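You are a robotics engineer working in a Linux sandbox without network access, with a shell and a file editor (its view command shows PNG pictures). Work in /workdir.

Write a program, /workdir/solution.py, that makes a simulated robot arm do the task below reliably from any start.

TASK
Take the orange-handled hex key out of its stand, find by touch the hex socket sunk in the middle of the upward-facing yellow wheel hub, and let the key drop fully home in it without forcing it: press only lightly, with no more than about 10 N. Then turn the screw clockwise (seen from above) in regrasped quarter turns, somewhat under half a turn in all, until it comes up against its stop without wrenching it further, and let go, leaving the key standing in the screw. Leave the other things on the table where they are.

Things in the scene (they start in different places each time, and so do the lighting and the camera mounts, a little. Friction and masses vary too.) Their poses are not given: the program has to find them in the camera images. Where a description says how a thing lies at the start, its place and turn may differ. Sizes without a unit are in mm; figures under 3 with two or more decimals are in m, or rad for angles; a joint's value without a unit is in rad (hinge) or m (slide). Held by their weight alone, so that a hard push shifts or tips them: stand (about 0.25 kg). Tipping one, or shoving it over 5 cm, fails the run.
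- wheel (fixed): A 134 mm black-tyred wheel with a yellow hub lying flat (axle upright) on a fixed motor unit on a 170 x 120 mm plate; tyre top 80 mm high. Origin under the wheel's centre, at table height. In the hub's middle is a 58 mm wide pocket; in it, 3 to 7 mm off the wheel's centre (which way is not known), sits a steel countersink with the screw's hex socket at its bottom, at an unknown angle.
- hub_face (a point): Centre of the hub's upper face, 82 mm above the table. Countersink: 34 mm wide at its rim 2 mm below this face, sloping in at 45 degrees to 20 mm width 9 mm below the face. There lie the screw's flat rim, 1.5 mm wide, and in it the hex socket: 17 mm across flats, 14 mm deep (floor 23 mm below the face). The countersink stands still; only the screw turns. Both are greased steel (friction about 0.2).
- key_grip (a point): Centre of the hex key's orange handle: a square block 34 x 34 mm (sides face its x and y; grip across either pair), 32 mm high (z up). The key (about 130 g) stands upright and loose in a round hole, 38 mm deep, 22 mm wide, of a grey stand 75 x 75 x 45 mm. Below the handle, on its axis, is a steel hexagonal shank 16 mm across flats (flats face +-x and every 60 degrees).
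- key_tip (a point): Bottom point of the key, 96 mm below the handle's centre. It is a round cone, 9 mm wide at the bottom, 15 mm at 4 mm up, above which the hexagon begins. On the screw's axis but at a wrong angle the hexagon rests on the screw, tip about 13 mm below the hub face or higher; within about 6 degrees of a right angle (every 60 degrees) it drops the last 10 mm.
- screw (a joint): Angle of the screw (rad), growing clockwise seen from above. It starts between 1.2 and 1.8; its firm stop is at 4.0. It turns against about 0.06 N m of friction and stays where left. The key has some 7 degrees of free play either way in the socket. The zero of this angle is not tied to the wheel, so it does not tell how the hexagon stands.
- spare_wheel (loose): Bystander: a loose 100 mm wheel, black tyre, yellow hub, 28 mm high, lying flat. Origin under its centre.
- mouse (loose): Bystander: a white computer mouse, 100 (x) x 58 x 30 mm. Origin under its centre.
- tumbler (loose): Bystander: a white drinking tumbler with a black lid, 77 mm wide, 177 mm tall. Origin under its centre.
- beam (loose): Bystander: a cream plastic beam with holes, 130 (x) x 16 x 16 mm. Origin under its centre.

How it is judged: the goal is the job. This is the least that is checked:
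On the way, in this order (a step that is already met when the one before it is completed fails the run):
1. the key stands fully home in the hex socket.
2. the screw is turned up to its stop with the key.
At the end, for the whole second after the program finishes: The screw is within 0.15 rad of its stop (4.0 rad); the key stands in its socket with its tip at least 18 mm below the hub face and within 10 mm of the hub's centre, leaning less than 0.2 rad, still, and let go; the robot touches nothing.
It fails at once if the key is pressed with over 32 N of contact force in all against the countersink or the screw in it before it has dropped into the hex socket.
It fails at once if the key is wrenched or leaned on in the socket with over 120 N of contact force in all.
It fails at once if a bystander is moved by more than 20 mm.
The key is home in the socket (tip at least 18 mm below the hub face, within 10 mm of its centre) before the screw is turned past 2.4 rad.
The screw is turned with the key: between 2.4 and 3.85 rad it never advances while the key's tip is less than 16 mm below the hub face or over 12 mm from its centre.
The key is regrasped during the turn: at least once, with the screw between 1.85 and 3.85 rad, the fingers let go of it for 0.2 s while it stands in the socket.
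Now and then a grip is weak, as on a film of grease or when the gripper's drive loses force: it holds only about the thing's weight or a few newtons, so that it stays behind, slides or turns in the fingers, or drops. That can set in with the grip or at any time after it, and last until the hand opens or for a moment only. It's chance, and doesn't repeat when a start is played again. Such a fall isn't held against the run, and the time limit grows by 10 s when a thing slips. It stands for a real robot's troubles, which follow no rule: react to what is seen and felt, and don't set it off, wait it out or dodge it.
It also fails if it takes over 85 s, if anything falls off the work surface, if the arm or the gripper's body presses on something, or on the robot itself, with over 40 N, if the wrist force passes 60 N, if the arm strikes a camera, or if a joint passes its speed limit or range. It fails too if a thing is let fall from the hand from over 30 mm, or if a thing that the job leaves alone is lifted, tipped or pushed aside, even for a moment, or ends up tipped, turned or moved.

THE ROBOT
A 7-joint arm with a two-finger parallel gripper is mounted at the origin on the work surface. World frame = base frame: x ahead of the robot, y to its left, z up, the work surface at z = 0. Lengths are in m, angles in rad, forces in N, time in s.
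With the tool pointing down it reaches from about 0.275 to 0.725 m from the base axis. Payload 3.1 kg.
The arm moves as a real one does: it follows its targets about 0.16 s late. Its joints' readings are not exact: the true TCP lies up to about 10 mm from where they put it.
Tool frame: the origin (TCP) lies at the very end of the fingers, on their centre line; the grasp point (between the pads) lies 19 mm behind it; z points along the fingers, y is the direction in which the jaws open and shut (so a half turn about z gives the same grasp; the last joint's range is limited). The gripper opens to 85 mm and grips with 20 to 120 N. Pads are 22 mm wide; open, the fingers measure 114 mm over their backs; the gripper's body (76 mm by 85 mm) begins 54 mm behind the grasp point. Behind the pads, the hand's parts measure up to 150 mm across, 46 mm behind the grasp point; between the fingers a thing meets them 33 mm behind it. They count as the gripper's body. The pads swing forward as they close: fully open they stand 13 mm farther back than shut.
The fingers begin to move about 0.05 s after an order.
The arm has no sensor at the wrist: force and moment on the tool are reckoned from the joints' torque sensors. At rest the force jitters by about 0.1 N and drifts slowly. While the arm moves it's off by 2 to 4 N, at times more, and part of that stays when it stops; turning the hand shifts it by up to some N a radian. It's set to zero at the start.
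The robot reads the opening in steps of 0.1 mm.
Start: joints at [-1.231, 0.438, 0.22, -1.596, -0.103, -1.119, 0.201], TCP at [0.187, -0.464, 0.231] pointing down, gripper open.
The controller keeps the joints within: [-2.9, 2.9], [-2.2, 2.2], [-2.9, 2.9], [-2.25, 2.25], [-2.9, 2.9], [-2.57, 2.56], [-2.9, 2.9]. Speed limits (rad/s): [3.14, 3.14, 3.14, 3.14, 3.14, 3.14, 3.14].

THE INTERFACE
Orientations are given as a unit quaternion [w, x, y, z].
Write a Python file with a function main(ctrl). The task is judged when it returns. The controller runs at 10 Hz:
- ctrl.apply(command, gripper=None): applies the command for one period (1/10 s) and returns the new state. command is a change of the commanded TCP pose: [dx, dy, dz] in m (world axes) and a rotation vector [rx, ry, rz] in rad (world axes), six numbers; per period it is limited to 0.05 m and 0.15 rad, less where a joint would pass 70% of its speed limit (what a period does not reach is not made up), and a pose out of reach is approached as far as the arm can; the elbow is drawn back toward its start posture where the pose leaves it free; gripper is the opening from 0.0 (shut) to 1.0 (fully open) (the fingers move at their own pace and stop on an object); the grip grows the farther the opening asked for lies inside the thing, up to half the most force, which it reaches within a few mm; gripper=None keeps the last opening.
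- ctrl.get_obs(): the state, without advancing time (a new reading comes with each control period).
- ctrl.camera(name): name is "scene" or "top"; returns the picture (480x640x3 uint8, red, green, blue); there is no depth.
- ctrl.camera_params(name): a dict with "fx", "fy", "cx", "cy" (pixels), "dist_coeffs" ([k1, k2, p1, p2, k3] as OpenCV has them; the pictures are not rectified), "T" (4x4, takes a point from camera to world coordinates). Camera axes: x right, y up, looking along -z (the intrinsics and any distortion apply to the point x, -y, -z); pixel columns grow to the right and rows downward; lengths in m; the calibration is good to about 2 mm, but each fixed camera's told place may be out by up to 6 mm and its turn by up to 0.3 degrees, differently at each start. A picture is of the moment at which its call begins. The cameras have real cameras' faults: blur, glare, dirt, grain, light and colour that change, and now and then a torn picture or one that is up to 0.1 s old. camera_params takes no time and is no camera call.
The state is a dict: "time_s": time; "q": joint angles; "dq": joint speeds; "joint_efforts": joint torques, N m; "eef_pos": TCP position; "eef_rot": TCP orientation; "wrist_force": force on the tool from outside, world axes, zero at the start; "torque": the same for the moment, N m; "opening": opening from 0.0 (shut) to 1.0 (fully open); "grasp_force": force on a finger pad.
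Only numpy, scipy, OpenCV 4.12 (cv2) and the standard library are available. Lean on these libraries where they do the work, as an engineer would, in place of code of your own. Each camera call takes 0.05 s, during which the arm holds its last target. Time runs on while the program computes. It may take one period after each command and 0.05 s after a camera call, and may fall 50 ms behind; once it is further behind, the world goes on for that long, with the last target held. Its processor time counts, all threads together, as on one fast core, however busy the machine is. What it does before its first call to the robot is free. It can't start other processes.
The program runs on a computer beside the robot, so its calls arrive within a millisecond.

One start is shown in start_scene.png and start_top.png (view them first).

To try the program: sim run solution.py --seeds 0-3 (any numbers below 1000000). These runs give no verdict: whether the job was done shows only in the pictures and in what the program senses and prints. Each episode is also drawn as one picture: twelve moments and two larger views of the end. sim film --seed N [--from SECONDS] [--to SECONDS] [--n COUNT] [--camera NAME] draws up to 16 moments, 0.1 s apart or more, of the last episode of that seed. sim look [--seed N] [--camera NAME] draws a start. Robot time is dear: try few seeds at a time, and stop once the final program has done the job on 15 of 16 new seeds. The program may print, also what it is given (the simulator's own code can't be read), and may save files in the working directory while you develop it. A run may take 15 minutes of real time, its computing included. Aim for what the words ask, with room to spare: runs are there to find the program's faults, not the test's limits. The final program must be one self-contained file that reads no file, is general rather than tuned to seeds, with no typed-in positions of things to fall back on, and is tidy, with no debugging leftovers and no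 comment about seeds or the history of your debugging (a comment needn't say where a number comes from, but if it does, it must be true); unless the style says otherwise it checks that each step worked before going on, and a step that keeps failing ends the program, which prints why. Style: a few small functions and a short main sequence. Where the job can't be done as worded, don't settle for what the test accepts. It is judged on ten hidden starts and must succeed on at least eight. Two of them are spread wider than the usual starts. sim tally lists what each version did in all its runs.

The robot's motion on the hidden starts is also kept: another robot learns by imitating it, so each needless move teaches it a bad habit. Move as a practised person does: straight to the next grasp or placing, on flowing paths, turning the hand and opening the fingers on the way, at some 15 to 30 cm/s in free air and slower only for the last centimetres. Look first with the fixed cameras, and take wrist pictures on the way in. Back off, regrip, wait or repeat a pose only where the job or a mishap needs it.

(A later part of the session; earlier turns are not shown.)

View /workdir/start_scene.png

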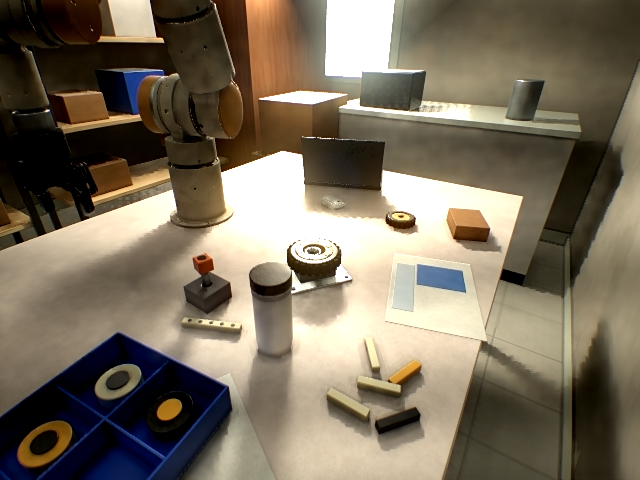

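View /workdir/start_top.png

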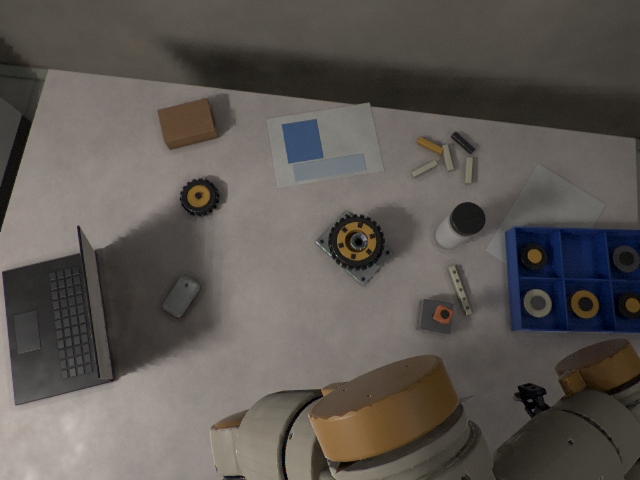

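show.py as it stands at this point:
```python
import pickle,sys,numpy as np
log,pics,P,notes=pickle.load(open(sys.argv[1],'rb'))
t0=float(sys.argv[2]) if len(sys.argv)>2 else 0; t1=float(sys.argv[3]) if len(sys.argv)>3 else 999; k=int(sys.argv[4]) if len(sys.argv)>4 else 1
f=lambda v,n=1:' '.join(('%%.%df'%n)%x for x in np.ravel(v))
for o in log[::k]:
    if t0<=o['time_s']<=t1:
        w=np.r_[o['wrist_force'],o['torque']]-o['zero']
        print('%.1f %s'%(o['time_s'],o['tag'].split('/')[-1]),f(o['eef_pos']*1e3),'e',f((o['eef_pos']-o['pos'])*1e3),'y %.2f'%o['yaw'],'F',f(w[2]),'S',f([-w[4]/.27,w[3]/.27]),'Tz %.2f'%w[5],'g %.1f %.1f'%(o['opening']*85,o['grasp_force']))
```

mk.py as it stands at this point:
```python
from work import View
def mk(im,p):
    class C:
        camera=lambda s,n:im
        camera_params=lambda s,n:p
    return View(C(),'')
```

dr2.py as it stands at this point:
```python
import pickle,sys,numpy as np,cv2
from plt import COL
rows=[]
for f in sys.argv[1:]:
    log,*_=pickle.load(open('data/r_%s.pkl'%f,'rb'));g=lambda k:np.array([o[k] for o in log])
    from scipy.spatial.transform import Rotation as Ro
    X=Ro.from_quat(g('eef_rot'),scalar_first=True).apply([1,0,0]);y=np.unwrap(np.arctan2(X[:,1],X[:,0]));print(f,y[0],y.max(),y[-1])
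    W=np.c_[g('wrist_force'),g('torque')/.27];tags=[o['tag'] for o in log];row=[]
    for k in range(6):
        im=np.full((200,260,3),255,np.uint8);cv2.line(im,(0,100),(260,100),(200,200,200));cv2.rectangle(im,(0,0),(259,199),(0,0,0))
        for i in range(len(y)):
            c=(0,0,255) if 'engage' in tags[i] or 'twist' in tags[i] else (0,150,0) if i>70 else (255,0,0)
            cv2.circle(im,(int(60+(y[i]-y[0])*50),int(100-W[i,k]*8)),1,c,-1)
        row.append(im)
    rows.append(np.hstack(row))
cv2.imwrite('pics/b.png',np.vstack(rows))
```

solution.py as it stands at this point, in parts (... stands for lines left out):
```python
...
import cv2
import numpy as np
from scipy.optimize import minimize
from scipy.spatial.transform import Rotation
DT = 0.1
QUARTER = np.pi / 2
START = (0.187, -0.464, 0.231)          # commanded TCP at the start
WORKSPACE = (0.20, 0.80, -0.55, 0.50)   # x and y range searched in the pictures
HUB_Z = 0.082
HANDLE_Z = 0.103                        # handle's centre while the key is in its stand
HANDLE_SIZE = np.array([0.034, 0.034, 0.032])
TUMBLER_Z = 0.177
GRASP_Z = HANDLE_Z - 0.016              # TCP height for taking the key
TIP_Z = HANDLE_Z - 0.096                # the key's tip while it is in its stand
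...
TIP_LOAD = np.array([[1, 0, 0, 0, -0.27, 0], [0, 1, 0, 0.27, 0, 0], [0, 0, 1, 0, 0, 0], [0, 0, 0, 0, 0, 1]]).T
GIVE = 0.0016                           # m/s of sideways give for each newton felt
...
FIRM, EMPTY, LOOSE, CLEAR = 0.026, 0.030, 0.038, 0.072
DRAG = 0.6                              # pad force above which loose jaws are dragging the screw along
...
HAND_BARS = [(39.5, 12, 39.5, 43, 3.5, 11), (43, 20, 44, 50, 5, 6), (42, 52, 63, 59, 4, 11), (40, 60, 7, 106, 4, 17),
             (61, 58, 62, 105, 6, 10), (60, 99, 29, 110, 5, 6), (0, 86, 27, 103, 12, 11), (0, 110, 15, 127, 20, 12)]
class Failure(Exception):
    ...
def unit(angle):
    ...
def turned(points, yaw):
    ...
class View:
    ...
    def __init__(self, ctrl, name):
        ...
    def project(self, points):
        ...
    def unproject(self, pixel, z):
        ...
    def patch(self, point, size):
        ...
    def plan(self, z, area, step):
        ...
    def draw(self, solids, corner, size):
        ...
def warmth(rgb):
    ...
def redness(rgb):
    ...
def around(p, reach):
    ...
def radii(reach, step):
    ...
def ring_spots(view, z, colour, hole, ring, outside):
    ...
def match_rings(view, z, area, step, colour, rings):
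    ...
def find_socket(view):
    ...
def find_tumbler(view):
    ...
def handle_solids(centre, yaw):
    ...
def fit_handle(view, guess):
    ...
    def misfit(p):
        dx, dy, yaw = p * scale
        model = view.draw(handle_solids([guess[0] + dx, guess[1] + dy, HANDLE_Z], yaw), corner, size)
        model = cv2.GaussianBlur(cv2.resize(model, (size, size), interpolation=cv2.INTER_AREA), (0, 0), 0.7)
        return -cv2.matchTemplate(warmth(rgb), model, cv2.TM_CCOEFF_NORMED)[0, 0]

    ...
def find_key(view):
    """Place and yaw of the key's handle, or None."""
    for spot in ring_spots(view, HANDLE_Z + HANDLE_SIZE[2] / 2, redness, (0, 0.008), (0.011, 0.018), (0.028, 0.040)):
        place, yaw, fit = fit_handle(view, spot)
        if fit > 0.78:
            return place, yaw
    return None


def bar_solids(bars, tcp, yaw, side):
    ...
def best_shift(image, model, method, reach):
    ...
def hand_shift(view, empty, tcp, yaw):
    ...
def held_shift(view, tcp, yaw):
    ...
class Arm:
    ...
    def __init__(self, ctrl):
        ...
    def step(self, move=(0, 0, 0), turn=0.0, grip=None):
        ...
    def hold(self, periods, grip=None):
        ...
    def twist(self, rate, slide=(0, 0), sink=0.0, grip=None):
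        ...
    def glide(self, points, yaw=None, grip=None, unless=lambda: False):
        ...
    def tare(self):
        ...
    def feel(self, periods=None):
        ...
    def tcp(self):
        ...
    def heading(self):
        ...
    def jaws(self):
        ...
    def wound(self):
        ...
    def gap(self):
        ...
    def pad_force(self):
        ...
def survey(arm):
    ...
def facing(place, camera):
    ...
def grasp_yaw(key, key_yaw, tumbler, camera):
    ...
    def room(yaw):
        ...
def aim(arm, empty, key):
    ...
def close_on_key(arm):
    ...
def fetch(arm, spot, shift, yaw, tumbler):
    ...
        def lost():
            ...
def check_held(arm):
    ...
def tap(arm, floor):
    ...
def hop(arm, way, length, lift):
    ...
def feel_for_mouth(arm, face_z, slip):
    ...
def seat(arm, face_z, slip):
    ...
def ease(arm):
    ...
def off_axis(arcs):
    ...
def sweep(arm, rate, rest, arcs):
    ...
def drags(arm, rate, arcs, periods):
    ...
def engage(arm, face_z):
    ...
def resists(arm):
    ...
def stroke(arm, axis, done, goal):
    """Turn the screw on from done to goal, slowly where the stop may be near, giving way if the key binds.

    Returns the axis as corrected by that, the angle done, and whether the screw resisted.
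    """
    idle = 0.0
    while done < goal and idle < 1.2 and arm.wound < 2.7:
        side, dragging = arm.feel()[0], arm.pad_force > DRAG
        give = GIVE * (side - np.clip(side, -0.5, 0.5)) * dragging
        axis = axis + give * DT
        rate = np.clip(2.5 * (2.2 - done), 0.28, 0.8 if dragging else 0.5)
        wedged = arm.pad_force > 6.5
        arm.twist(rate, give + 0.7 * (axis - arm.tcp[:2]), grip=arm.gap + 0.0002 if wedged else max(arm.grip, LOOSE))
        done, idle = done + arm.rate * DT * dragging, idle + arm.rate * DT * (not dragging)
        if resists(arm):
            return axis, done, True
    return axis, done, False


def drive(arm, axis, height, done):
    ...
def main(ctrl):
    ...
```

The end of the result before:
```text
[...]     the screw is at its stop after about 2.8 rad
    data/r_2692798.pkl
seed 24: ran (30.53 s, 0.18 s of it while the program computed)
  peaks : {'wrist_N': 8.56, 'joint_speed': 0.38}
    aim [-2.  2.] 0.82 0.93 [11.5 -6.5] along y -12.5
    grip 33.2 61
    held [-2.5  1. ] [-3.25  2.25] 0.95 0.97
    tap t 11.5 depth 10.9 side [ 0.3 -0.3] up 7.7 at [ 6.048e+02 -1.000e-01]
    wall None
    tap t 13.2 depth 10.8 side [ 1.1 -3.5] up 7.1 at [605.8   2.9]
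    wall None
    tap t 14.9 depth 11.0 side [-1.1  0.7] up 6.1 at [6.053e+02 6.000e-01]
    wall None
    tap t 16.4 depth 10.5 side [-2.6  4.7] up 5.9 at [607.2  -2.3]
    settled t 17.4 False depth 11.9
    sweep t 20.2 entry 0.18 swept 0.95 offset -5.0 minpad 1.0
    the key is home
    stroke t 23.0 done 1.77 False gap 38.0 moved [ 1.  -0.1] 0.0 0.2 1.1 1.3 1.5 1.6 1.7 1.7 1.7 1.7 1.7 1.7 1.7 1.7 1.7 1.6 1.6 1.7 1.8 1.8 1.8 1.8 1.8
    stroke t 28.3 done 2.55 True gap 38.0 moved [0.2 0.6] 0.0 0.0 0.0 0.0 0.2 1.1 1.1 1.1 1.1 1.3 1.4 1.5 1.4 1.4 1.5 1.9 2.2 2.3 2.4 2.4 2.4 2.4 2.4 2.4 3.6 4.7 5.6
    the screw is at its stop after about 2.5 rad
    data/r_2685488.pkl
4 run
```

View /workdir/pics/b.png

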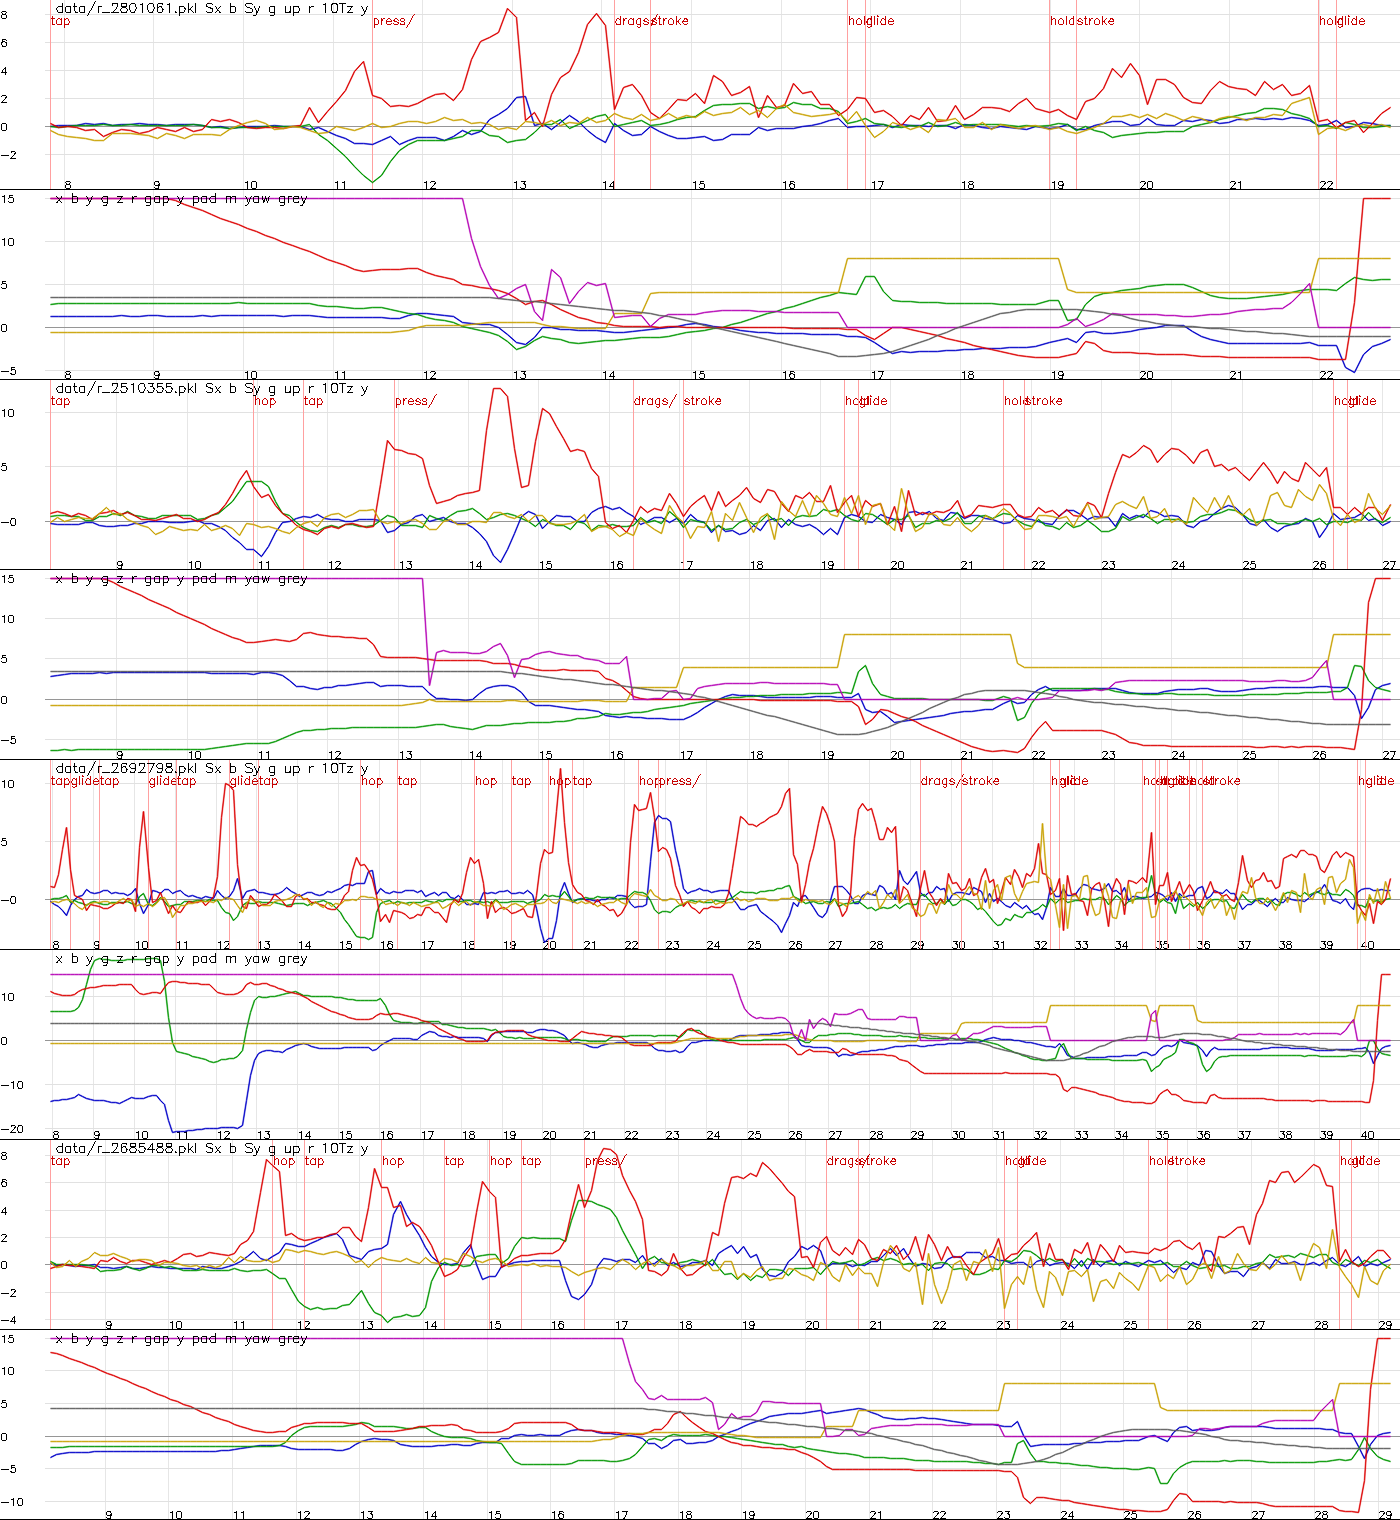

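```bash
cd /workdir && python3 show.py data/r_2692798.pkl 3.8 7.5 2 | awk '{print $1,$2,$3,$4,$5,$11,$(NF-1),$NF}'; python3 - <<'E'
import pickle,numpy as np,cv2
from work import *
from mk import mk
rows=[]
for f in ('2692798',):
    log,pics,P,n=pickle.load(open('data/r_%s.pkl'%f,'rb'))
    sc=[v for k,v in pics.items() if k.startswith('scene@')];o=sc[1][1]
    top=mk([v for k,v in pics.items() if k.startswith('top')][0][0],P['top']);key,ky=find_key(top);print(key,ky,find_socket(top),find_tumbler(top))
    e=mk(sc[0][0],P['scene']);v=mk(sc[1][0],P['scene']);tcp=o['eef_pos'];yaw=[l for l in log if 'close_on' in l['tag']][0]['yaw'];print(yaw-facing(key,e.origin),fit_handle(e,key))
    (now,c),(bef,_)=(x.patch(tcp+[0,0,.06],140) for x in (v,e));sh,fit=hand_shift(v,e,tcp,yaw)
    m=v.draw([(s,1) for s in [*bar_solids(HAND_BARS,tcp,yaw,1),*bar_solids(HAND_BARS,tcp,yaw,-1)]],c-sh,140)
    s,ky2,_=fit_handle(e,key);m2=v.draw(handle_solids([*s,HANDLE_Z],ky2),c,140)
    big=lambda a:cv2.resize(np.uint8(255*(a/255)**.6),(560,560),interpolation=cv2.INTER_CUBIC)
    a=big(now);cv2.drawContours(a,cv2.findContours(np.uint8(m+m2>0),cv2.RETR_LIST,1)[0],-1,(0,255,0),1)
    rows.append(np.hstack([big(bef),a,big(mk(sc[2][0],P['scene']).patch(tcp+[0,0,.0],140)[0])]))
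cv2.imwrite('pics/b.png',np.vstack(rows)[...,::-1])
E
```

View /workdir/pics/b.png

```text
3.8 glide 470.1 -182.8 141.7 1.24 72.0 0.0
4.0 glide 469.1 -176.7 116.2 1.24 72.0 0.0
4.2 glide 468.3 -172.0 93.4 1.24 72.0 0.0
4.4 close_on_key 467.3 -172.1 87.7 1.24 51.8 0.0
4.6 close_on_key 467.6 -172.2 87.7 1.24 36.1 48.6
4.8 close_on_key 467.8 -172.1 87.6 1.24 35.7 59.6
5.1 glide 467.6 -171.2 88.1 1.24 35.7 59.7
5.3 glide 465.7 -171.5 110.3 1.24 35.7 59.7
5.5 glide 468.1 -169.4 147.5 1.24 35.7 60.2
5.7 glide 478.9 -161.1 179.8 1.24 35.7 60.2
5.9 glide 507.3 -129.9 194.7 1.24 35.7 60.2
6.1 glide 541.1 -91.7 194.9 1.24 35.7 60.2
6.3 glide 574.3 -54.6 194.5 1.24 35.7 60.2
6.5 glide 596.4 -28.7 194.0 1.24 33.2 66.1
6.7 glide 603.1 -22.1 192.0 1.24 33.2 65.9
6.9 glide 605.8 -21.9 183.1 1.24 33.2 65.8
7.1 glide 603.7 -21.8 169.9 1.24 33.2 65.9
7.3 tap 604.2 -22.6 167.8 1.24 33.2 65.9
[ 0.46717834 -0.18438214] 1.2439133003346883 [ 0.6035 -0.0345] [ 0.595  -0.3075]
0.5405852603956551 (array([ 0.45857009, -0.16852761]), np.float64(-0.502176983858849), np.float64(0.8065375685691833))
```

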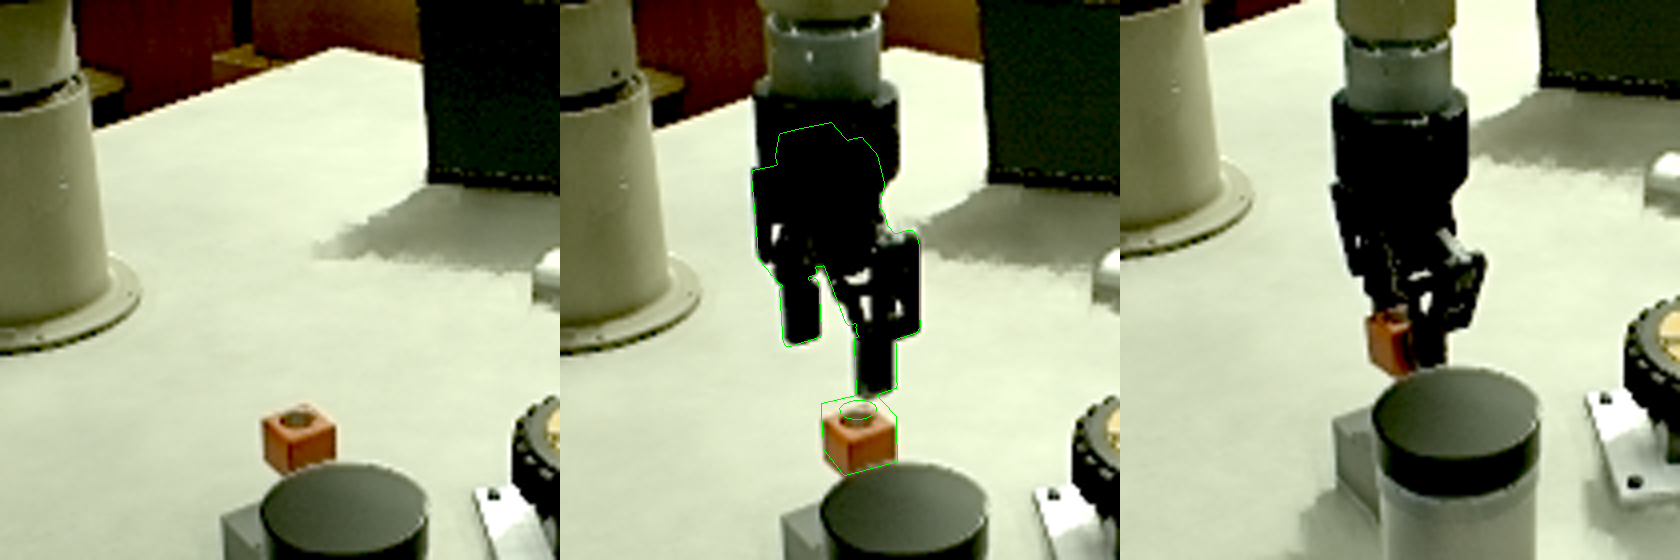

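```bash
cd /workdir && cat > bias2.py <<'E'
import glob,pickle,numpy as np,work
from work import *
from mk import mk
W=work.warmth;HS=work.handle_solids
D=[]
for f in sorted(glob.glob('data/r_*.pkl')):
    log,pics,P,notes=pickle.load(open(f,'rb'))
    sc=[v for k,v in pics.items() if k.startswith('scene@')];tp=[v for k,v in pics.items() if k.startswith('top')]
    ic=[i for i,o in enumerate(log) if 'close_on' in o['tag']]
    if len(ic)<6:continue
    empty=mk(sc[0][0],P['scene']);key=find_key(mk(tp[0][0],P['top']))[0];c=log[ic[5]];yaw=c['yaw'];j=unit(yaw+QUARTER)
    v=mk(sc[1][0],P['scene']);sh,hf=hand_shift(v,empty,sc[1][1]['eef_pos'],yaw)
    D.append((f[7:14],empty,key,j,sh,(c['eef_pos'][:2]-key)@j*1e3-(c['opening']*85-33.1)/.29))
print(' '*14,' '.join(d[0][:5] for d in D))
norm=lambda rgb:np.clip(redness(rgb),0,None)
for name,col in(('warm',W),('red',redness),('red+',norm),('R-G',lambda r:r[...,0]-r[...,1]),('sqrtred',lambda r:np.sqrt(np.clip(r[...,0]-r[...,1]-5,0,None))),('ratio',lambda r:(r[...,0]-r[...,1])/(r[...,0]+40))):
  for dot in(1,0):
    work.warmth=col;work.handle_solids=HS if dot else lambda c,y:HS(c,y)[:1]
    E=[];F=[]
    for n,e,key,j,sh,true in D:
        s,_,fit=fit_handle(e,key);est=e.unproject(e.project([*s,HANDLE_Z])[0]-sh+[0,2],HANDLE_Z);E.append((est-key)@j*1e3-true);F.append(fit)
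    print('%-12s'%name,dot,' '.join('%5.1f'%x for x in E),'mean %.1f sd %.1f minfit %.2f'%(np.mean(E),np.std(E),min(F)))
E
python3 bias2.py
```

```text
               24332 24758 25103 25349 25395 25648 25689 25744 26612 26718 26854 26927 27768 27837 27848 27890 28010 28082 28334 28365 28454
warm         1   4.8   1.4  -0.1  -2.7   3.3   0.3   2.3   2.8   2.6   2.9   1.6   9.8   3.9   1.9   5.4   1.7   0.3   1.0  -0.6   0.2  -1.4 mean 2.0 sd 2.6 minfit 0.72
warm         0   4.9   1.7  -7.7  -3.3   2.2  -0.3   2.2   2.0   1.2   3.1  -0.7   8.8   2.2   2.3  -4.5   6.2  -0.7  -0.4  -2.1  -0.1  -4.0 mean 0.6 sd 3.7 minfit 0.67
red          1   2.5   1.3   2.2  -2.9   3.2   0.4   0.4   2.4   2.5   0.2   1.3   3.7   1.1   1.8   5.3  -0.0   0.1  -0.3  -1.6   1.2  -1.0 mean 1.1 sd 1.8 minfit 0.75
red          0   2.4  -1.4   1.4  -4.7   1.0  -0.6  -0.8   1.1   0.2  -0.1  -0.7   0.1  -1.4   1.9  -3.4  -0.7  -1.3  -2.1  -5.0   0.8  -3.5 mean -0.8 sd 2.0 minfit 0.73
red+         1   2.8   1.3   1.4  -3.4   3.5   0.6   1.2   1.6   2.3   0.2   1.3  12.1   2.1   1.5   5.3   0.1   0.1   0.0  -2.4   1.1  -1.0 mean 1.5 sd 3.0 minfit 0.76
red+         0   2.8  -1.4   0.9  -4.5   1.3  -0.7  -0.7   1.0   0.3   0.2  -0.7   4.5  -1.5   2.1  -3.7  -0.7  -1.6  -1.4  -4.9   0.5  -3.5 mean -0.6 sd 2.3 minfit 0.75
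R-G          1   3.3   1.5   1.0  -3.4   3.4   1.0   1.3   2.4   2.4   0.8   1.8   5.9   2.5   1.6   5.3   0.6   0.1   0.3  -1.5   0.9  -1.3 mean 1.4 sd 2.1 minfit 0.76
R-G          0   3.3   0.7  -2.2  -4.2   1.6  -0.4  -0.1   1.2  -0.1   0.7  -1.0   2.7  -0.8   2.2  -3.6   0.9  -1.5  -1.5  -4.8   0.3  -4.2 mean -0.5 sd 2.2 minfit 0.75
sqrtred      1   3.0   1.2   1.2  -3.9   2.9   0.1   0.4   1.4   1.8   1.4   1.6   8.1   0.6   1.7   5.0   0.3   3.3  -0.9  -2.2   0.4  -2.7 mean 1.2 sd 2.5 minfit 0.75
sqrtred      0   3.3  -0.0  -3.5  -4.3   1.7  -0.6  -0.4   1.0   0.5   1.0  -1.2   4.5  -0.7   1.7  -4.9   0.8  -0.9  -1.6  -4.3  -0.3  -3.9 mean -0.6 sd 2.5 minfit 0.76
ratio        1   1.3  -1.1  -0.9  -4.0   3.7   0.6   0.5   2.6   2.8   0.1   1.3   8.3  -0.1   1.4   5.3  -0.8   0.9  -1.2  -3.6   1.2  -0.4 mean 0.8 sd 2.7 minfit 0.76
ratio        0   0.4  -1.7  -1.7  -7.4   0.8  -1.4  -1.9  -0.7  -1.0  -0.4  -2.6   4.2  -2.1   1.3  -6.0  -1.7  -1.5  -1.8  -5.9   0.5  -5.8 mean -1.7 sd 2.7 minfit 0.75
```

```bash
cd /workdir && cat > tt.py <<'E'
import glob,pickle,numpy as np,work,cv2
from work import *
from mk import mk
W=work.warmth
log,pics,P,n=pickle.load(open('data/r_2692798.pkl','rb'))
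for s in range(40):
    v=mk(cv2.imread('looks/top_%d.png'%s)[...,::-1],P['top']);sp=ring_spots(v, HANDLE_Z + HANDLE_SIZE[2] / 2, redness, (0, 0.008), (0.011, 0.018), (0.028, 0.040))
    work.warmth=W;a=[fit_handle(v,p) for p in sp];work.warmth=redness;b=[fit_handle(v,p) for p in sp]
    print(s,np.round([x[2] for x in a],2),np.round([x[2] for x in b],2),np.round((a[0][0]-b[0][0])*1e3,1),'%.2f'%(square_to(a[0][1],b[0][1])-b[0][1]))
E
python3 tt.py
```

```text
0 [0.97 0.56 0.56] [0.97 0.57 0.39] [ 0.1 -0.3] 0.05
1 [0.96 0.51 0.44] [0.96 0.51 0.34] [-0. -0.] -0.02
2 [0.96 0.55 0.53] [0.95 0.45 0.44] [ 0.2 -0. ] 0.05
3 [0.94 0.47 0.84] [0.96 0.49 0.62] [ 0.1 -0.2] 0.00
4 [0.97 0.54 0.83] [0.97 0.32 0.54] [ 0.2 -0.2] 0.04
5 [0.97 0.35 0.82] [0.97 0.41 0.56] [-0.3  0.4] -0.04
6 [0.98 0.83 0.49] [0.96 0.49 0.47] [0.2 0. ] -0.01
7 [0.97 0.83 0.41] [0.98 0.63 0.37] [ 0.3 -0.5] -0.01
8 [0.97 0.82 0.27] [0.98 0.71 0.29] [ 0.4 -0.1] 0.03
9 [0.96 0.39 0.2 ] [0.94 0.35 0.22] [ 0.  -0.2] -0.02
10 [0.94 0.55 0.87] [0.96 0.53 0.33] [-0.4  0.3] 0.04
11 [0.96 0.33 0.51] [0.98 0.4  0.4 ] [0.1 0.2] 0.01
12 [0.97 0.55 0.82] [0.97 0.51 0.66] [-0.2 -0.3] 0.01
13 [0.96 0.83 0.53] [0.93 0.64 0.42] [0.  0.4] -0.01
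14 [0.96 0.82 0.53] [0.97 0.64 0.53] [-0.1  0.1] -0.01
15 [0.95 0.84 0.3 ] [0.96 0.68 0.33] [-0.   0.1] -0.01
16 [0.94 0.84 0.44] [0.93 0.61 0.3 ] [ 0.  -0.4] 0.00
17 [0.97 0.59 0.82] [0.98 0.59 0.63] [ 0.2 -0.4] 0.02
18 [0.92 0.24 0.83] [0.97 0.3  0.52] [-0.  -0.3] -0.01
19 [0.94 0.84 0.32] [0.95 0.56 0.15] [ 0.8 -0.2] 0.01
20 [0.97 0.28 0.46] [0.94 0.35 0.43] [ 0.  -0.1] 0.03
21 [0.97 0.81 0.25] [0.98 0.6  0.33] [-0.1 -0.4] -0.02
22 [0.98 0.82 0.33] [0.98 0.6  0.38] [ 0.2 -0.6] 0.01
23 [0.96 1.   0.3 ] [0.97 0.37 0.28] [0.1 0. ] -0.04
24 [0.96 0.82 0.16] [0.98 0.68 0.33] [-0.  0.] 0.03
25 [0.94 0.84 0.34] [0.95 0.57 0.26] [-0.2 -0.2] 0.01
26 [0.97 0.84 0.35] [0.97 0.42 0.27] [-0.1  0.1] 0.00
27 [0.97 0.85 0.24] [0.98 0.65 0.24] [-0.1 -0.1] 0.01
28 [0.96 0.85 0.51] [0.98 0.66 0.51] [ 0.2 -0.2] -0.04
29 [0.97 0.83 0.42] [0.99 0.71 0.37] [0.1 0.1] 0.02
30 [0.96 0.81 0.55] [0.96 0.54 0.34] [ 0.4 -0.5] 0.01
31 [0.95 0.8  0.42] [0.93 0.61 0.29] [-0.5 -0.2] -0.03
32 [0.97 0.82 0.35] [0.98 0.74 0.3 ] [ 0.2 -0.1] -0.01
33 [0.96 0.8  0.46] [0.98 0.64 0.47] [ 0.2 -0.2] 0.01
34 [0.93 0.83 0.38] [0.97 0.76 0.46] [0.5 0.1] 0.01
35 [0.98 0.8  0.43] [0.98 0.61 0.37] [ 0.2 -0.3] 0.01
36 [0.97 0.82 0.33] [0.97 0.66 0.31] [ 0.3 -0.2] -0.01
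37 [0.98 0.23 0.57] [0.97 0.33 0.38] [-0.  -0.5] 0.02
38 [0.95 0.82 0.54] [0.97 0.62 0.53] [-0.   0.1] 0.00
39 [0.9  0.9  0.39] [0.93 0.32 0.36] [ 0.2 -0.1] 0.03
```

```bash
cd /workdir && python3 - <<'E'
s=open('work.py').read()
def rep(a,b):
    global s
    assert a in s,a
    s=s.replace(a,b)
rep("-cv2.matchTemplate(warmth(rgb), model","-cv2.matchTemplate(redness(rgb), model")
rep("fit > 0.78","fit > 0.83")
rep("    idle = 0.0\n","    start, idle = arm.yaw, 0.0\n")
rep("        if resists(arm):\n","        if start - arm.yaw > 0.1 and resists(arm):\n")
open('work.py','w').write(s)
E
grep -v '#D$' work.py > solution.py; sed -n '1,32p;190,600p' solution.py; awk 'length>120' solution.py
```

```text
"""Take the hex key from its stand, seat it in the wheel's screw by touch and turn the screw to its stop."""
import cv2
import numpy as np
from scipy.optimize import minimize
from scipy.spatial.transform import Rotation

DT = 0.1
QUARTER = np.pi / 2
START = (0.187, -0.464, 0.231)          # commanded TCP at the start
WORKSPACE = (0.20, 0.80, -0.55, 0.50)   # x and y range searched in the pictures

HUB_Z = 0.082
HANDLE_Z = 0.103                        # handle's centre while the key is in its stand
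HANDLE_SIZE = np.array([0.034, 0.034, 0.032])
TUMBLER_Z = 0.177
GRASP_Z = HANDLE_Z - 0.016              # TCP height for taking the key
TIP_Z = HANDLE_Z - 0.096                # the key's tip while it is in its stand

# Wrist force and moment caused by a unit force (x, y, z) and a unit torque (z) on the key's tip, 0.27 m below.
TIP_LOAD = np.array([[1, 0, 0, 0, -0.27, 0], [0, 1, 0, 0.27, 0, 0], [0, 0, 1, 0, 0, 0], [0, 0, 0, 0, 0, 1]]).T

GIVE = 0.0016                           # m/s of sideways give for each newton felt

# Jaw openings: asked for a firm grip, too small to hold the handle, a spanner's loose fit, clear of its corners.
FIRM, EMPTY, LOOSE, CLEAR = 0.026, 0.030, 0.038, 0.072
DRAG = 0.6                              # pad force above which loose jaws are dragging the screw along

# Half of the hand, opened to CLEAR, as bars in mm: y and height above the TCP of both ends, radius, half width in x.
HAND_BARS = [(39.5, 12, 39.5, 43, 3.5, 11), (43, 20, 44, 50, 5, 6), (42, 52, 63, 59, 4, 11), (40, 60, 7, 106, 4, 17),
             (61, 58, 62, 105, 6, 10), (60, 99, 29, 110, 5, 6), (0, 86, 27, 103, 12, 11), (0, 110, 15, 127, 20, 12)]


    u, v = 4 * np.array(reach)
    score = cv2.matchTemplate(cv2.resize(image, model.shape), model[v:-v, u:-u], method)
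    _, best, _, at = cv2.minMaxLoc(score)
    return np.array(at) / 4 - reach, best


def hand_shift(view, empty, tcp, yaw):
    """How far in pixels the open hand is seen from where the joints put it, and how well its outline fits."""
    size = 140
    (now, corner), (before, _) = (v.patch(tcp + [0, 0, 0.06], size) for v in (view, empty))
    body = [[*(0.035 * unit(a)), h] for a in np.arange(12) * np.pi / 6 for h in (0.126, 0.2)] + tcp
    solids = [body, *bar_solids(HAND_BARS, tcp, yaw, 1), *bar_solids(HAND_BARS, tcp, yaw, -1)]
    model = view.draw([(solid, 1) for solid in solids], corner, size)
    now, before = now.max(-1), before.max(-1)
    black = np.percentile(now[model[2::4, 2::4] > 0], 30)
    span = 0.6 * abs(np.percentile(before, 60) - black) + 1
    now, before = (np.clip((grey - black) / span, 0, 1) for grey in (now, before))
    evidence = np.float32((now - before) ** 2 - now ** 2)
    top = int(view.project(tcp + [0, 0, 0.125])[0, 1] - corner[1])
    evidence[:top] = 0
    shift, score = best_shift(evidence, model, cv2.TM_CCORR, (9, 9))
    return shift, score / model[4 * top:].sum()


def held_shift(view, tcp, yaw):
    """How far in pixels the gripped handle is seen from its proper place between the pads, and how well it fits."""
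    size = 60
    centre = tcp + [0, 0, HANDLE_Z - GRASP_Z]
    rgb, corner = view.patch(centre, size)
    near = np.sign((view.origin - tcp)[:2] @ unit(yaw + QUARTER))
    finger = bar_solids([(20.5, 5, 20.5, 60, 3.5, 11), (26, 13, 26, 60, 5, 10)], tcp, yaw, near)
    model = view.draw(handle_solids(centre, yaw) + [(s, 0) for s in finger], corner, size)
    return best_shift(redness(rgb), cv2.GaussianBlur(model, (0, 0), 3), cv2.TM_CCOEFF_NORMED, (6, 12))


# ---------------------------------------------------------------- moving and feeling

class Arm:
    """Keeps the commanded pose of a tool that points down, and reads what the tool feels."""

    def __init__(self, ctrl):
        self.ctrl = ctrl
        self.obs = ctrl.get_obs()
        self.pos = np.array(START)
        self.yaw = np.arctan2(self.heading[1], self.heading[0])
        self.grip, self.rate = self.gap, 0.0
        self.wrenches, self.headings, self.pad_forces = [], [], []
        self.drift, self.zero = np.zeros((2, 6)), np.zeros(6)

    def step(self, move=(0, 0, 0), turn=0.0, grip=None):
        self.grip = grip or self.grip
        self.obs = self.ctrl.apply([*move, 0, 0, turn], min(self.grip / 0.085, 1))
        self.pos = self.pos + move
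        self.yaw, self.rate = self.yaw + turn, -turn / DT
        self.wrenches.append([*self.obs["wrist_force"], *self.obs["torque"]])
        self.headings.append(self.heading)
        self.pad_forces.append(self.pad_force)

    def hold(self, periods, grip=None):
        for _ in range(periods):
            self.step(grip=grip)

    def twist(self, rate, slide=(0, 0), sink=0.0, grip=None):
        """One period of turning clockwise, easing into the rate, while sliding and sinking at the given speeds."""
        self.step(np.r_[slide, -sink] * DT, -np.clip(rate, self.rate - 0.12, self.rate + 0.12) * DT, grip)

    def glide(self, points, yaw=None, grip=None, unless=lambda: False):
        """Flow through the points on eased, overlapping legs, turning on the longest. False if broken off."""
        legs = np.diff([self.pos, *points], axis=0)
        turn = 0.0 if yaw is None else yaw - self.yaw
        spans = 0.45 + np.linalg.norm(legs, axis=1) / 0.3
        longest = np.argmax(spans)
        spans[longest] = max(spans[longest], 1.1 * abs(turn))
        begins = np.r_[0, np.cumsum(spans - 0.35)[:-1]]
        s = np.clip((np.arange(0, begins[-1] + spans[-1] + DT, DT)[:, None] - begins) / spans, 0, 1)
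        for shares in np.diff(s * s * (3 - 2 * s), axis=0):
            self.step(shares @ legs, shares[longest] * turn, grip)
            if unless():
                return False
        return True

    def tare(self):
        """Zero the wrist estimate, and fit how it has shifted with the hand's heading on the way here."""
        headings = self.headings - np.mean(self.headings, axis=0)
        self.drift = np.linalg.solve(headings.T @ headings + 0.1 * np.eye(2), headings.T @ self.wrenches)
        self.drift[:, 2] = 0
        self.zero = np.mean((self.wrenches - self.headings @ self.drift)[-8:], axis=0)

    def feel(self, periods=None):
        """Side force, upward force and torque on the key's tip, or their change over the last periods.

        The errors of the six wrist channels go together: weighting by their covariance cancels much of them.
        """
        w = self.wrenches - self.headings @ self.drift
        change = w[-1] - (w[-1 - periods] if periods else self.zero)
        weight = np.linalg.inv(np.cov((w[5:] - w[:-5]).T) + np.diag([0.1] * 3 + [0.015] * 3) ** 2)
        load = np.linalg.solve(TIP_LOAD.T @ weight @ TIP_LOAD, TIP_LOAD.T @ weight @ change)
        return load[:2], load[2], load[3]

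    @property
    def tcp(self):
        return self.obs["eef_pos"]

    @property
    def heading(self):
        return Rotation.from_quat(self.obs["eef_rot"], scalar_first=True).apply([1, 0, 0])[:2]

    @property
    def jaws(self):
        return unit(self.yaw + QUARTER)

    @property
    def wound(self):
        """The last joint's angle, which grows as the hand turns clockwise."""
        return self.obs["q"][6]

    @property
    def gap(self):
        return self.obs["opening"] * 0.085

    @property
    def wedged(self):
        """Whether the jaws stand wider than the handle does when it sits straight between them."""
        return self.gap > HANDLE_SIZE[1] + 0.0005

    @property
    def pad_force(self):
        return self.obs["grasp_force"]


# ---------------------------------------------------------------- the steps

def survey(arm):
    """The key's place and yaw, the socket and the tumbler. The arm swings aside if it hides something."""
    for attempt in range(4):
        if attempt == 2:
            arm.glide([turned(arm.pos, -0.25)])
        top = View(arm.ctrl, "top")
        key, socket = find_key(top), find_socket(top)
        if key is None and attempt == 3:
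            key = find_key(View(arm.ctrl, "scene"))
        if key is not None and socket is not None:
            return *key, socket, find_tumbler(top)
    raise Failure("the key or the wheel's hub cannot be seen")


def facing(place, camera):
    """The yaw at which the jaws open along the camera's line of sight."""
    return np.arctan2(camera[1] - place[1], camera[0] - place[0]) + QUARTER


def square_to(key_yaw, near):
    """The nearest yaw at which the jaws are square to the handle."""
    return near + (key_yaw - near + QUARTER / 2) % QUARTER - QUARTER / 2


def grasp_yaw(key, key_yaw, tumbler, camera):
    """Close the jaws along the direction the scene camera judges worst, unless the tumbler is in the way."""
    def room(yaw):
        local = np.abs(turned([*(tumbler - key), 0], -yaw)[:2])
        return np.linalg.norm(np.maximum(local - [0.02, 0.07], 0)) - 0.039

    best = facing(key, camera)
    yaw = square_to(key_yaw, best)
    other = yaw - np.copysign(QUARTER, yaw - best)
    return other if room(yaw) < min(0.02, room(other)) else yaw


def aim(arm, empty, key):
    """The key's place in the arm's own readings, from where the scene camera sees it against the hand."""
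    arm.hold(2)
    view = View(arm.ctrl, "scene")
    shift, hand_fit = hand_shift(view, empty, arm.tcp, arm.yaw)
    seen, _, key_fit = fit_handle(empty, key)
    seen = view.unproject(view.project([*seen, HANDLE_Z])[0] - shift + [0, 2], HANDLE_Z)
    if hand_fit < 0.2 or key_fit < 0.7 or np.linalg.norm(seen - key) > 0.03:
        return key
    sight = (key - view.origin[:2]) / np.linalg.norm(key - view.origin[:2])
    return seen - 0.1 * sight * (sight @ (seen - key))


def close_on_key(arm):
    """Grip the handle firmly. False if the fingers do not stop on it with full force."""
    for gap in (0.046, 0.046, 0.039, 0.035, FIRM, FIRM):
        arm.step(grip=gap)
    return arm.pad_force > 40 and EMPTY < arm.gap < 0.039


def carry(arm, goal, yaw, high):
    """Lift the gripped key and take it to goal. Returns how far it was seen to slip, or None if the grip failed."""
    def failing():
        return arm.gap < EMPTY or (arm.pad_force < 20 and arm.tcp[2] < GRASP_Z + 0.015)

    before, fit_before = held_shift(View(arm.ctrl, "scene"), arm.tcp, arm.yaw)
    if not arm.glide([[*arm.pos[:2], high], [*goal, high]], yaw, unless=failing):
        return None
    view = View(arm.ctrl, "scene")
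    after, fit_after = held_shift(view, arm.tcp, arm.yaw)
    pixel = 0.01 / np.ptp(view.project([arm.tcp, arm.tcp + [0, 0, 0.01]])[:, 1])
    return max((after[1] - before[1] - 1) * pixel, 0) if min(fit_before, fit_after) > 0.55 else 0.0


def start_over(arm, spot, yaw):
    """After a failed grip, bring the opened jaws back around the key in its stand."""
    if arm.gap > EMPTY:
        arm.glide([[*spot, GRASP_Z]], yaw)
        arm.hold(2, 0.056)
        return
    arm.glide([[*arm.pos[:2], max(arm.pos[2], 0.15)], [*spot, 0.15]], yaw, CLEAR)
    arm.hold(2)
    _, key_yaw, fit = fit_handle(View(arm.ctrl, "scene"), spot)
    if fit < 0.6:
        raise Failure("the key fell and is no longer in its stand")
    arm.glide([[*spot, GRASP_Z]], square_to(key_yaw, yaw))


def fetch(arm, spot, shift, yaw, tumbler):
    """Take the key at spot and carry it by shift. Returns the TCP height that puts its tip at hub level, and its slip."""
    goal = spot + shift
    over_tumbler = np.linalg.norm(np.linspace(spot, goal) - tumbler, axis=1).min() < 0.085
    arm.glide([[*spot, GRASP_Z]])
    for _ in range(5):
        grasp = arm.yaw
        if close_on_key(arm):
            face_z = arm.tcp[2] + HUB_Z - TIP_Z
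            slip = carry(arm, goal, yaw, face_z + 0.03 + (TUMBLER_Z - HUB_Z) * over_tumbler)
            if slip is not None:
                return face_z, slip
        print("the grip failed; taking the key again")
        start_over(arm, spot, grasp)
    raise Failure("the key cannot be gripped")


def check_held(arm):
    if arm.gap < EMPTY:
        raise Failure("the key fell from the fingers")


def tap(arm, floor):
    """Sink slowly until the tip touches or the TCP is at floor."""
    for n in range(1, 150):
        arm.step([0, 0, -0.0004])
        age = min(n, 7)
        rise = arm.feel(age)[1]
        touched = max(rise, arm.feel()[1] - 1) > (3 if np.ptp(arm.pad_forces[-1 - age:]) > 0.04 else 5)
        if touched or arm.tcp[2] < floor:
            break
    arm.step([0, 0, np.clip(arm.tcp[2] - arm.pos[2], 0, 0.002)])


def hop(arm, way, length, lift):
    """Shift the tip sideways, slightly raised. Returns the normal of the wall it runs into, if any."""
    start = arm.tcp[:2]
    arm.step([0, 0, lift])
    steps = int(np.ceil(length / 0.0012))
    up = 0.0
    for n in range(steps + 6):
        arm.step([*(way * length / steps * (n < steps)), np.interp(up, [5, 12], [0, 0.001])])
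        side, up, _ = arm.feel()
        if -side @ way > 2.2 + 0.25 * max(up, 0) and np.ptp(arm.pad_forces[-3:]) > 0.02:
            return side / np.linalg.norm(side)
        if n >= steps and up < 4 and (arm.tcp[:2] - start) @ way > 0.6 * length:
            break
    return None


def feel_for_mouth(arm, face_z, slip):
    """Tap the tip down and hop it along the slopes it meets. True once it stands in the socket's mouth.

    That is so when it is deeper than the screw's rim, or hemmed in by two facing walls.
    """
    way, sloped = arm.heading, False
    for _ in range(6):
        tap(arm, face_z - 0.0125)
        side, up, _ = arm.feel()
        depth, push = face_z - arm.tcp[2], np.linalg.norm(side)
        check_held(arm)
        on_slope, hemmed = push > 0.3 * max(up, 4), sloped and depth + slip > 0.0075
        if depth > 0.0112 or (hemmed and on_slope and side @ way < -0.6 * push):
            return True
        if on_slope:
            way, sloped = side / push, True
            wall = hop(arm, way, np.clip(0.8 * (0.014 - depth - slip), 0.003, 0.008), 0.001)
        elif depth + slip > 0.005:
            wall = hop(arm, way, 0.0035, 0.002)
        else:
            return False
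        if wall is not None and sloped and depth + slip > 0.0075:
            return True
        if wall is not None:
            way = wall
            arm.glide([arm.pos + [*(0.003 * wall), 0]])
    return False


def seat(arm, face_z, slip):
    """Find the socket's mouth, first where the cameras put it and then on a ring around that place."""
    centre, above = arm.pos[:2], face_z + slip + 0.003
    arm.glide([[*centre, above]])
    arm.hold(1)
    arm.tare()
    for angle in QUARTER + 2.5 * np.arange(6):
        if feel_for_mouth(arm, face_z, slip):
            return
        arm.glide([[*arm.pos[:2], above + 0.002], [*(centre + 0.012 * unit(angle)), above]])
    raise Failure("the socket cannot be found by touch")


def press(arm, rate, offset):
    """One period of pressing lightly and giving way sideways, turning about a key offset along the pads.

    The grip is eased to a pinch in which the key slides rather than presses hard, but only while the key
    is supported. Returns whether the key bears on something level.
    """
    check_held(arm)
    side, up, _ = arm.feel()
    ease = np.interp(arm.pad_force + arm.wedged, [1, 2, 5, 20, 40, 60], [-0.5, -0.15, 0, 0.3, 0.3, 0]) / 1000
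    if up < 2.5 and arm.pad_force < 20:
        ease = min(ease, 0)
    sink = np.interp(up, [2, 4, 5.5, 7, 10], [0.007, 0.003, 0.0008, 0, -0.003])
    if arm.pad_force > 8:
        sink = np.interp(up, [2, 4, 8], [0.003, 0, -0.003])
    slide = GIVE * np.clip(side, -4, 4) + arm.rate * offset * arm.jaws
    arm.twist(rate, slide, sink, max(arm.grip, arm.gap - 0.0002) + ease)
    return up > 4.5 and np.linalg.norm(side) < 0.5 * up


def settle(arm, floor):
    """Press until the key stands straight in a light pinch and bears on the screw. True if it sinks to floor."""
    for _ in range(40):
        bears = press(arm, arm.rate, 0)
        if arm.tcp[2] < floor:
            return True
        if bears and 3.5 < arm.pad_force < 8 and not arm.wedged:
            break
    return False


def off_axis(arcs):
    """How far along the pads the key sits from the hand's axis, from the arc on which it has led the hand."""
    length, angle = np.sum(arcs, axis=0)
    return length / angle


def sweep(arm, rate, arcs):
    """Turn the pressed key by a sixth of a turn. If it sinks, returns the yaw at which it last bore on the screw."""
    start, floor, bearing = arm.yaw, arm.tcp[2] - 0.004, []
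    rest, borne, lightened = arm.tcp[2], arm.yaw, False
    while abs(arm.yaw - start) < 1.1:
        before = arm.tcp
        bearing.append(press(arm, rate, off_axis(arcs)))
        if len(bearing) > 3:
            arcs.append([np.sign(arm.rate) * (arm.tcp - before)[:2] @ arm.jaws, abs(arm.rate) * DT])
        up = arm.feel()[1]
        lightened |= up < 3
        if up < 8 and arm.tcp[2] < (max(floor, rest - 0.0025) if lightened else floor):
            return borne
        if up > 8 or (up > 5.3 and all(bearing[-5:])):
            rest, borne, lightened = arm.tcp[2], arm.yaw, False
    return None


def drags(arm, rate, arcs):
    """Loosen the pinch, so that a key that has entered drops home, and feel whether it takes the screw along."""
    pinch, slack = arm.grip, arm.gap + 0.0018
    for n in range(13):
        arm.twist(rate, arm.rate * off_axis(arcs) * arm.jaws, grip=slack)
        if n > 2 and min(arm.pad_forces[-2:]) > DRAG:
            return True
    arm.twist(rate, grip=pinch + 0.0008)
    return False


def engage(arm, face_z):
    """Turn the key in the socket's mouth until it is home. Returns the screw's axis and the angle it has turned.

    A key that has not entered may topple out of loose jaws, so they are loosened only after it has
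    sunk, or after a lapse of the pinch in which it may have fallen home by itself.
    """
    start, rate, arcs = arm.yaw, 0.35, [[0, 0.3]]
    for _ in range(8):
        rate = -0.35 if arm.wound > 1.3 else 0.35 if arm.yaw > start - 0.5 else rate
        begun, since = arm.yaw, len(arm.pad_forces)
        sank = settle(arm, min(arm.tcp[2] - 0.005, face_z - 0.0175))
        entry = begun if sank else sweep(arm, rate, arcs)
        if entry is None and min(arm.pad_forces[since:]) < DRAG:
            entry = begun
        if entry is not None and drags(arm, rate, arcs):
            return arm.tcp[:2] + off_axis(arcs) * arm.heading, max(entry - arm.yaw - 0.2, 0)
    raise Failure("the key does not enter the socket")


def resists(arm):
    """Whether the handle pries ever harder at the pads, as it does once the screw stands still."""
    rises = np.diff(arm.pad_forces[-4:])
    climbing = rises.min() > 0.3 and rises.sum() > 1.8 and arm.pad_force > 3.5 and arm.feel(6)[2] > 0.05
    return climbing or (arm.pad_force > 6 and rises[-2:].min() > 0.4)


def stroke(arm, axis, done, goal):
    """Turn the screw on from done to goal, slowly where the stop may be near, giving way if the key binds.

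    Returns the axis as corrected by that, the angle done, and whether the screw resisted.
    """
    start, idle = arm.yaw, 0.0
    while done < goal and idle < 1.2 and arm.wound < 2.7:
        side, dragging = arm.feel()[0], arm.pad_force > DRAG
        give = 2 * GIVE * (side - np.clip(side, -0.5, 0.5)) * dragging
        axis = axis + give * DT
        rate = np.clip(2.5 * (2.2 - done), 0.28, 0.8 if dragging else 0.5)
        grip = arm.gap + 0.0002 if arm.pad_force > 6.5 else max(arm.grip, LOOSE)
    """Take the key at spot and carry it by shift. Returns the TCP height that puts its tip at hub level, and its slip."""
```

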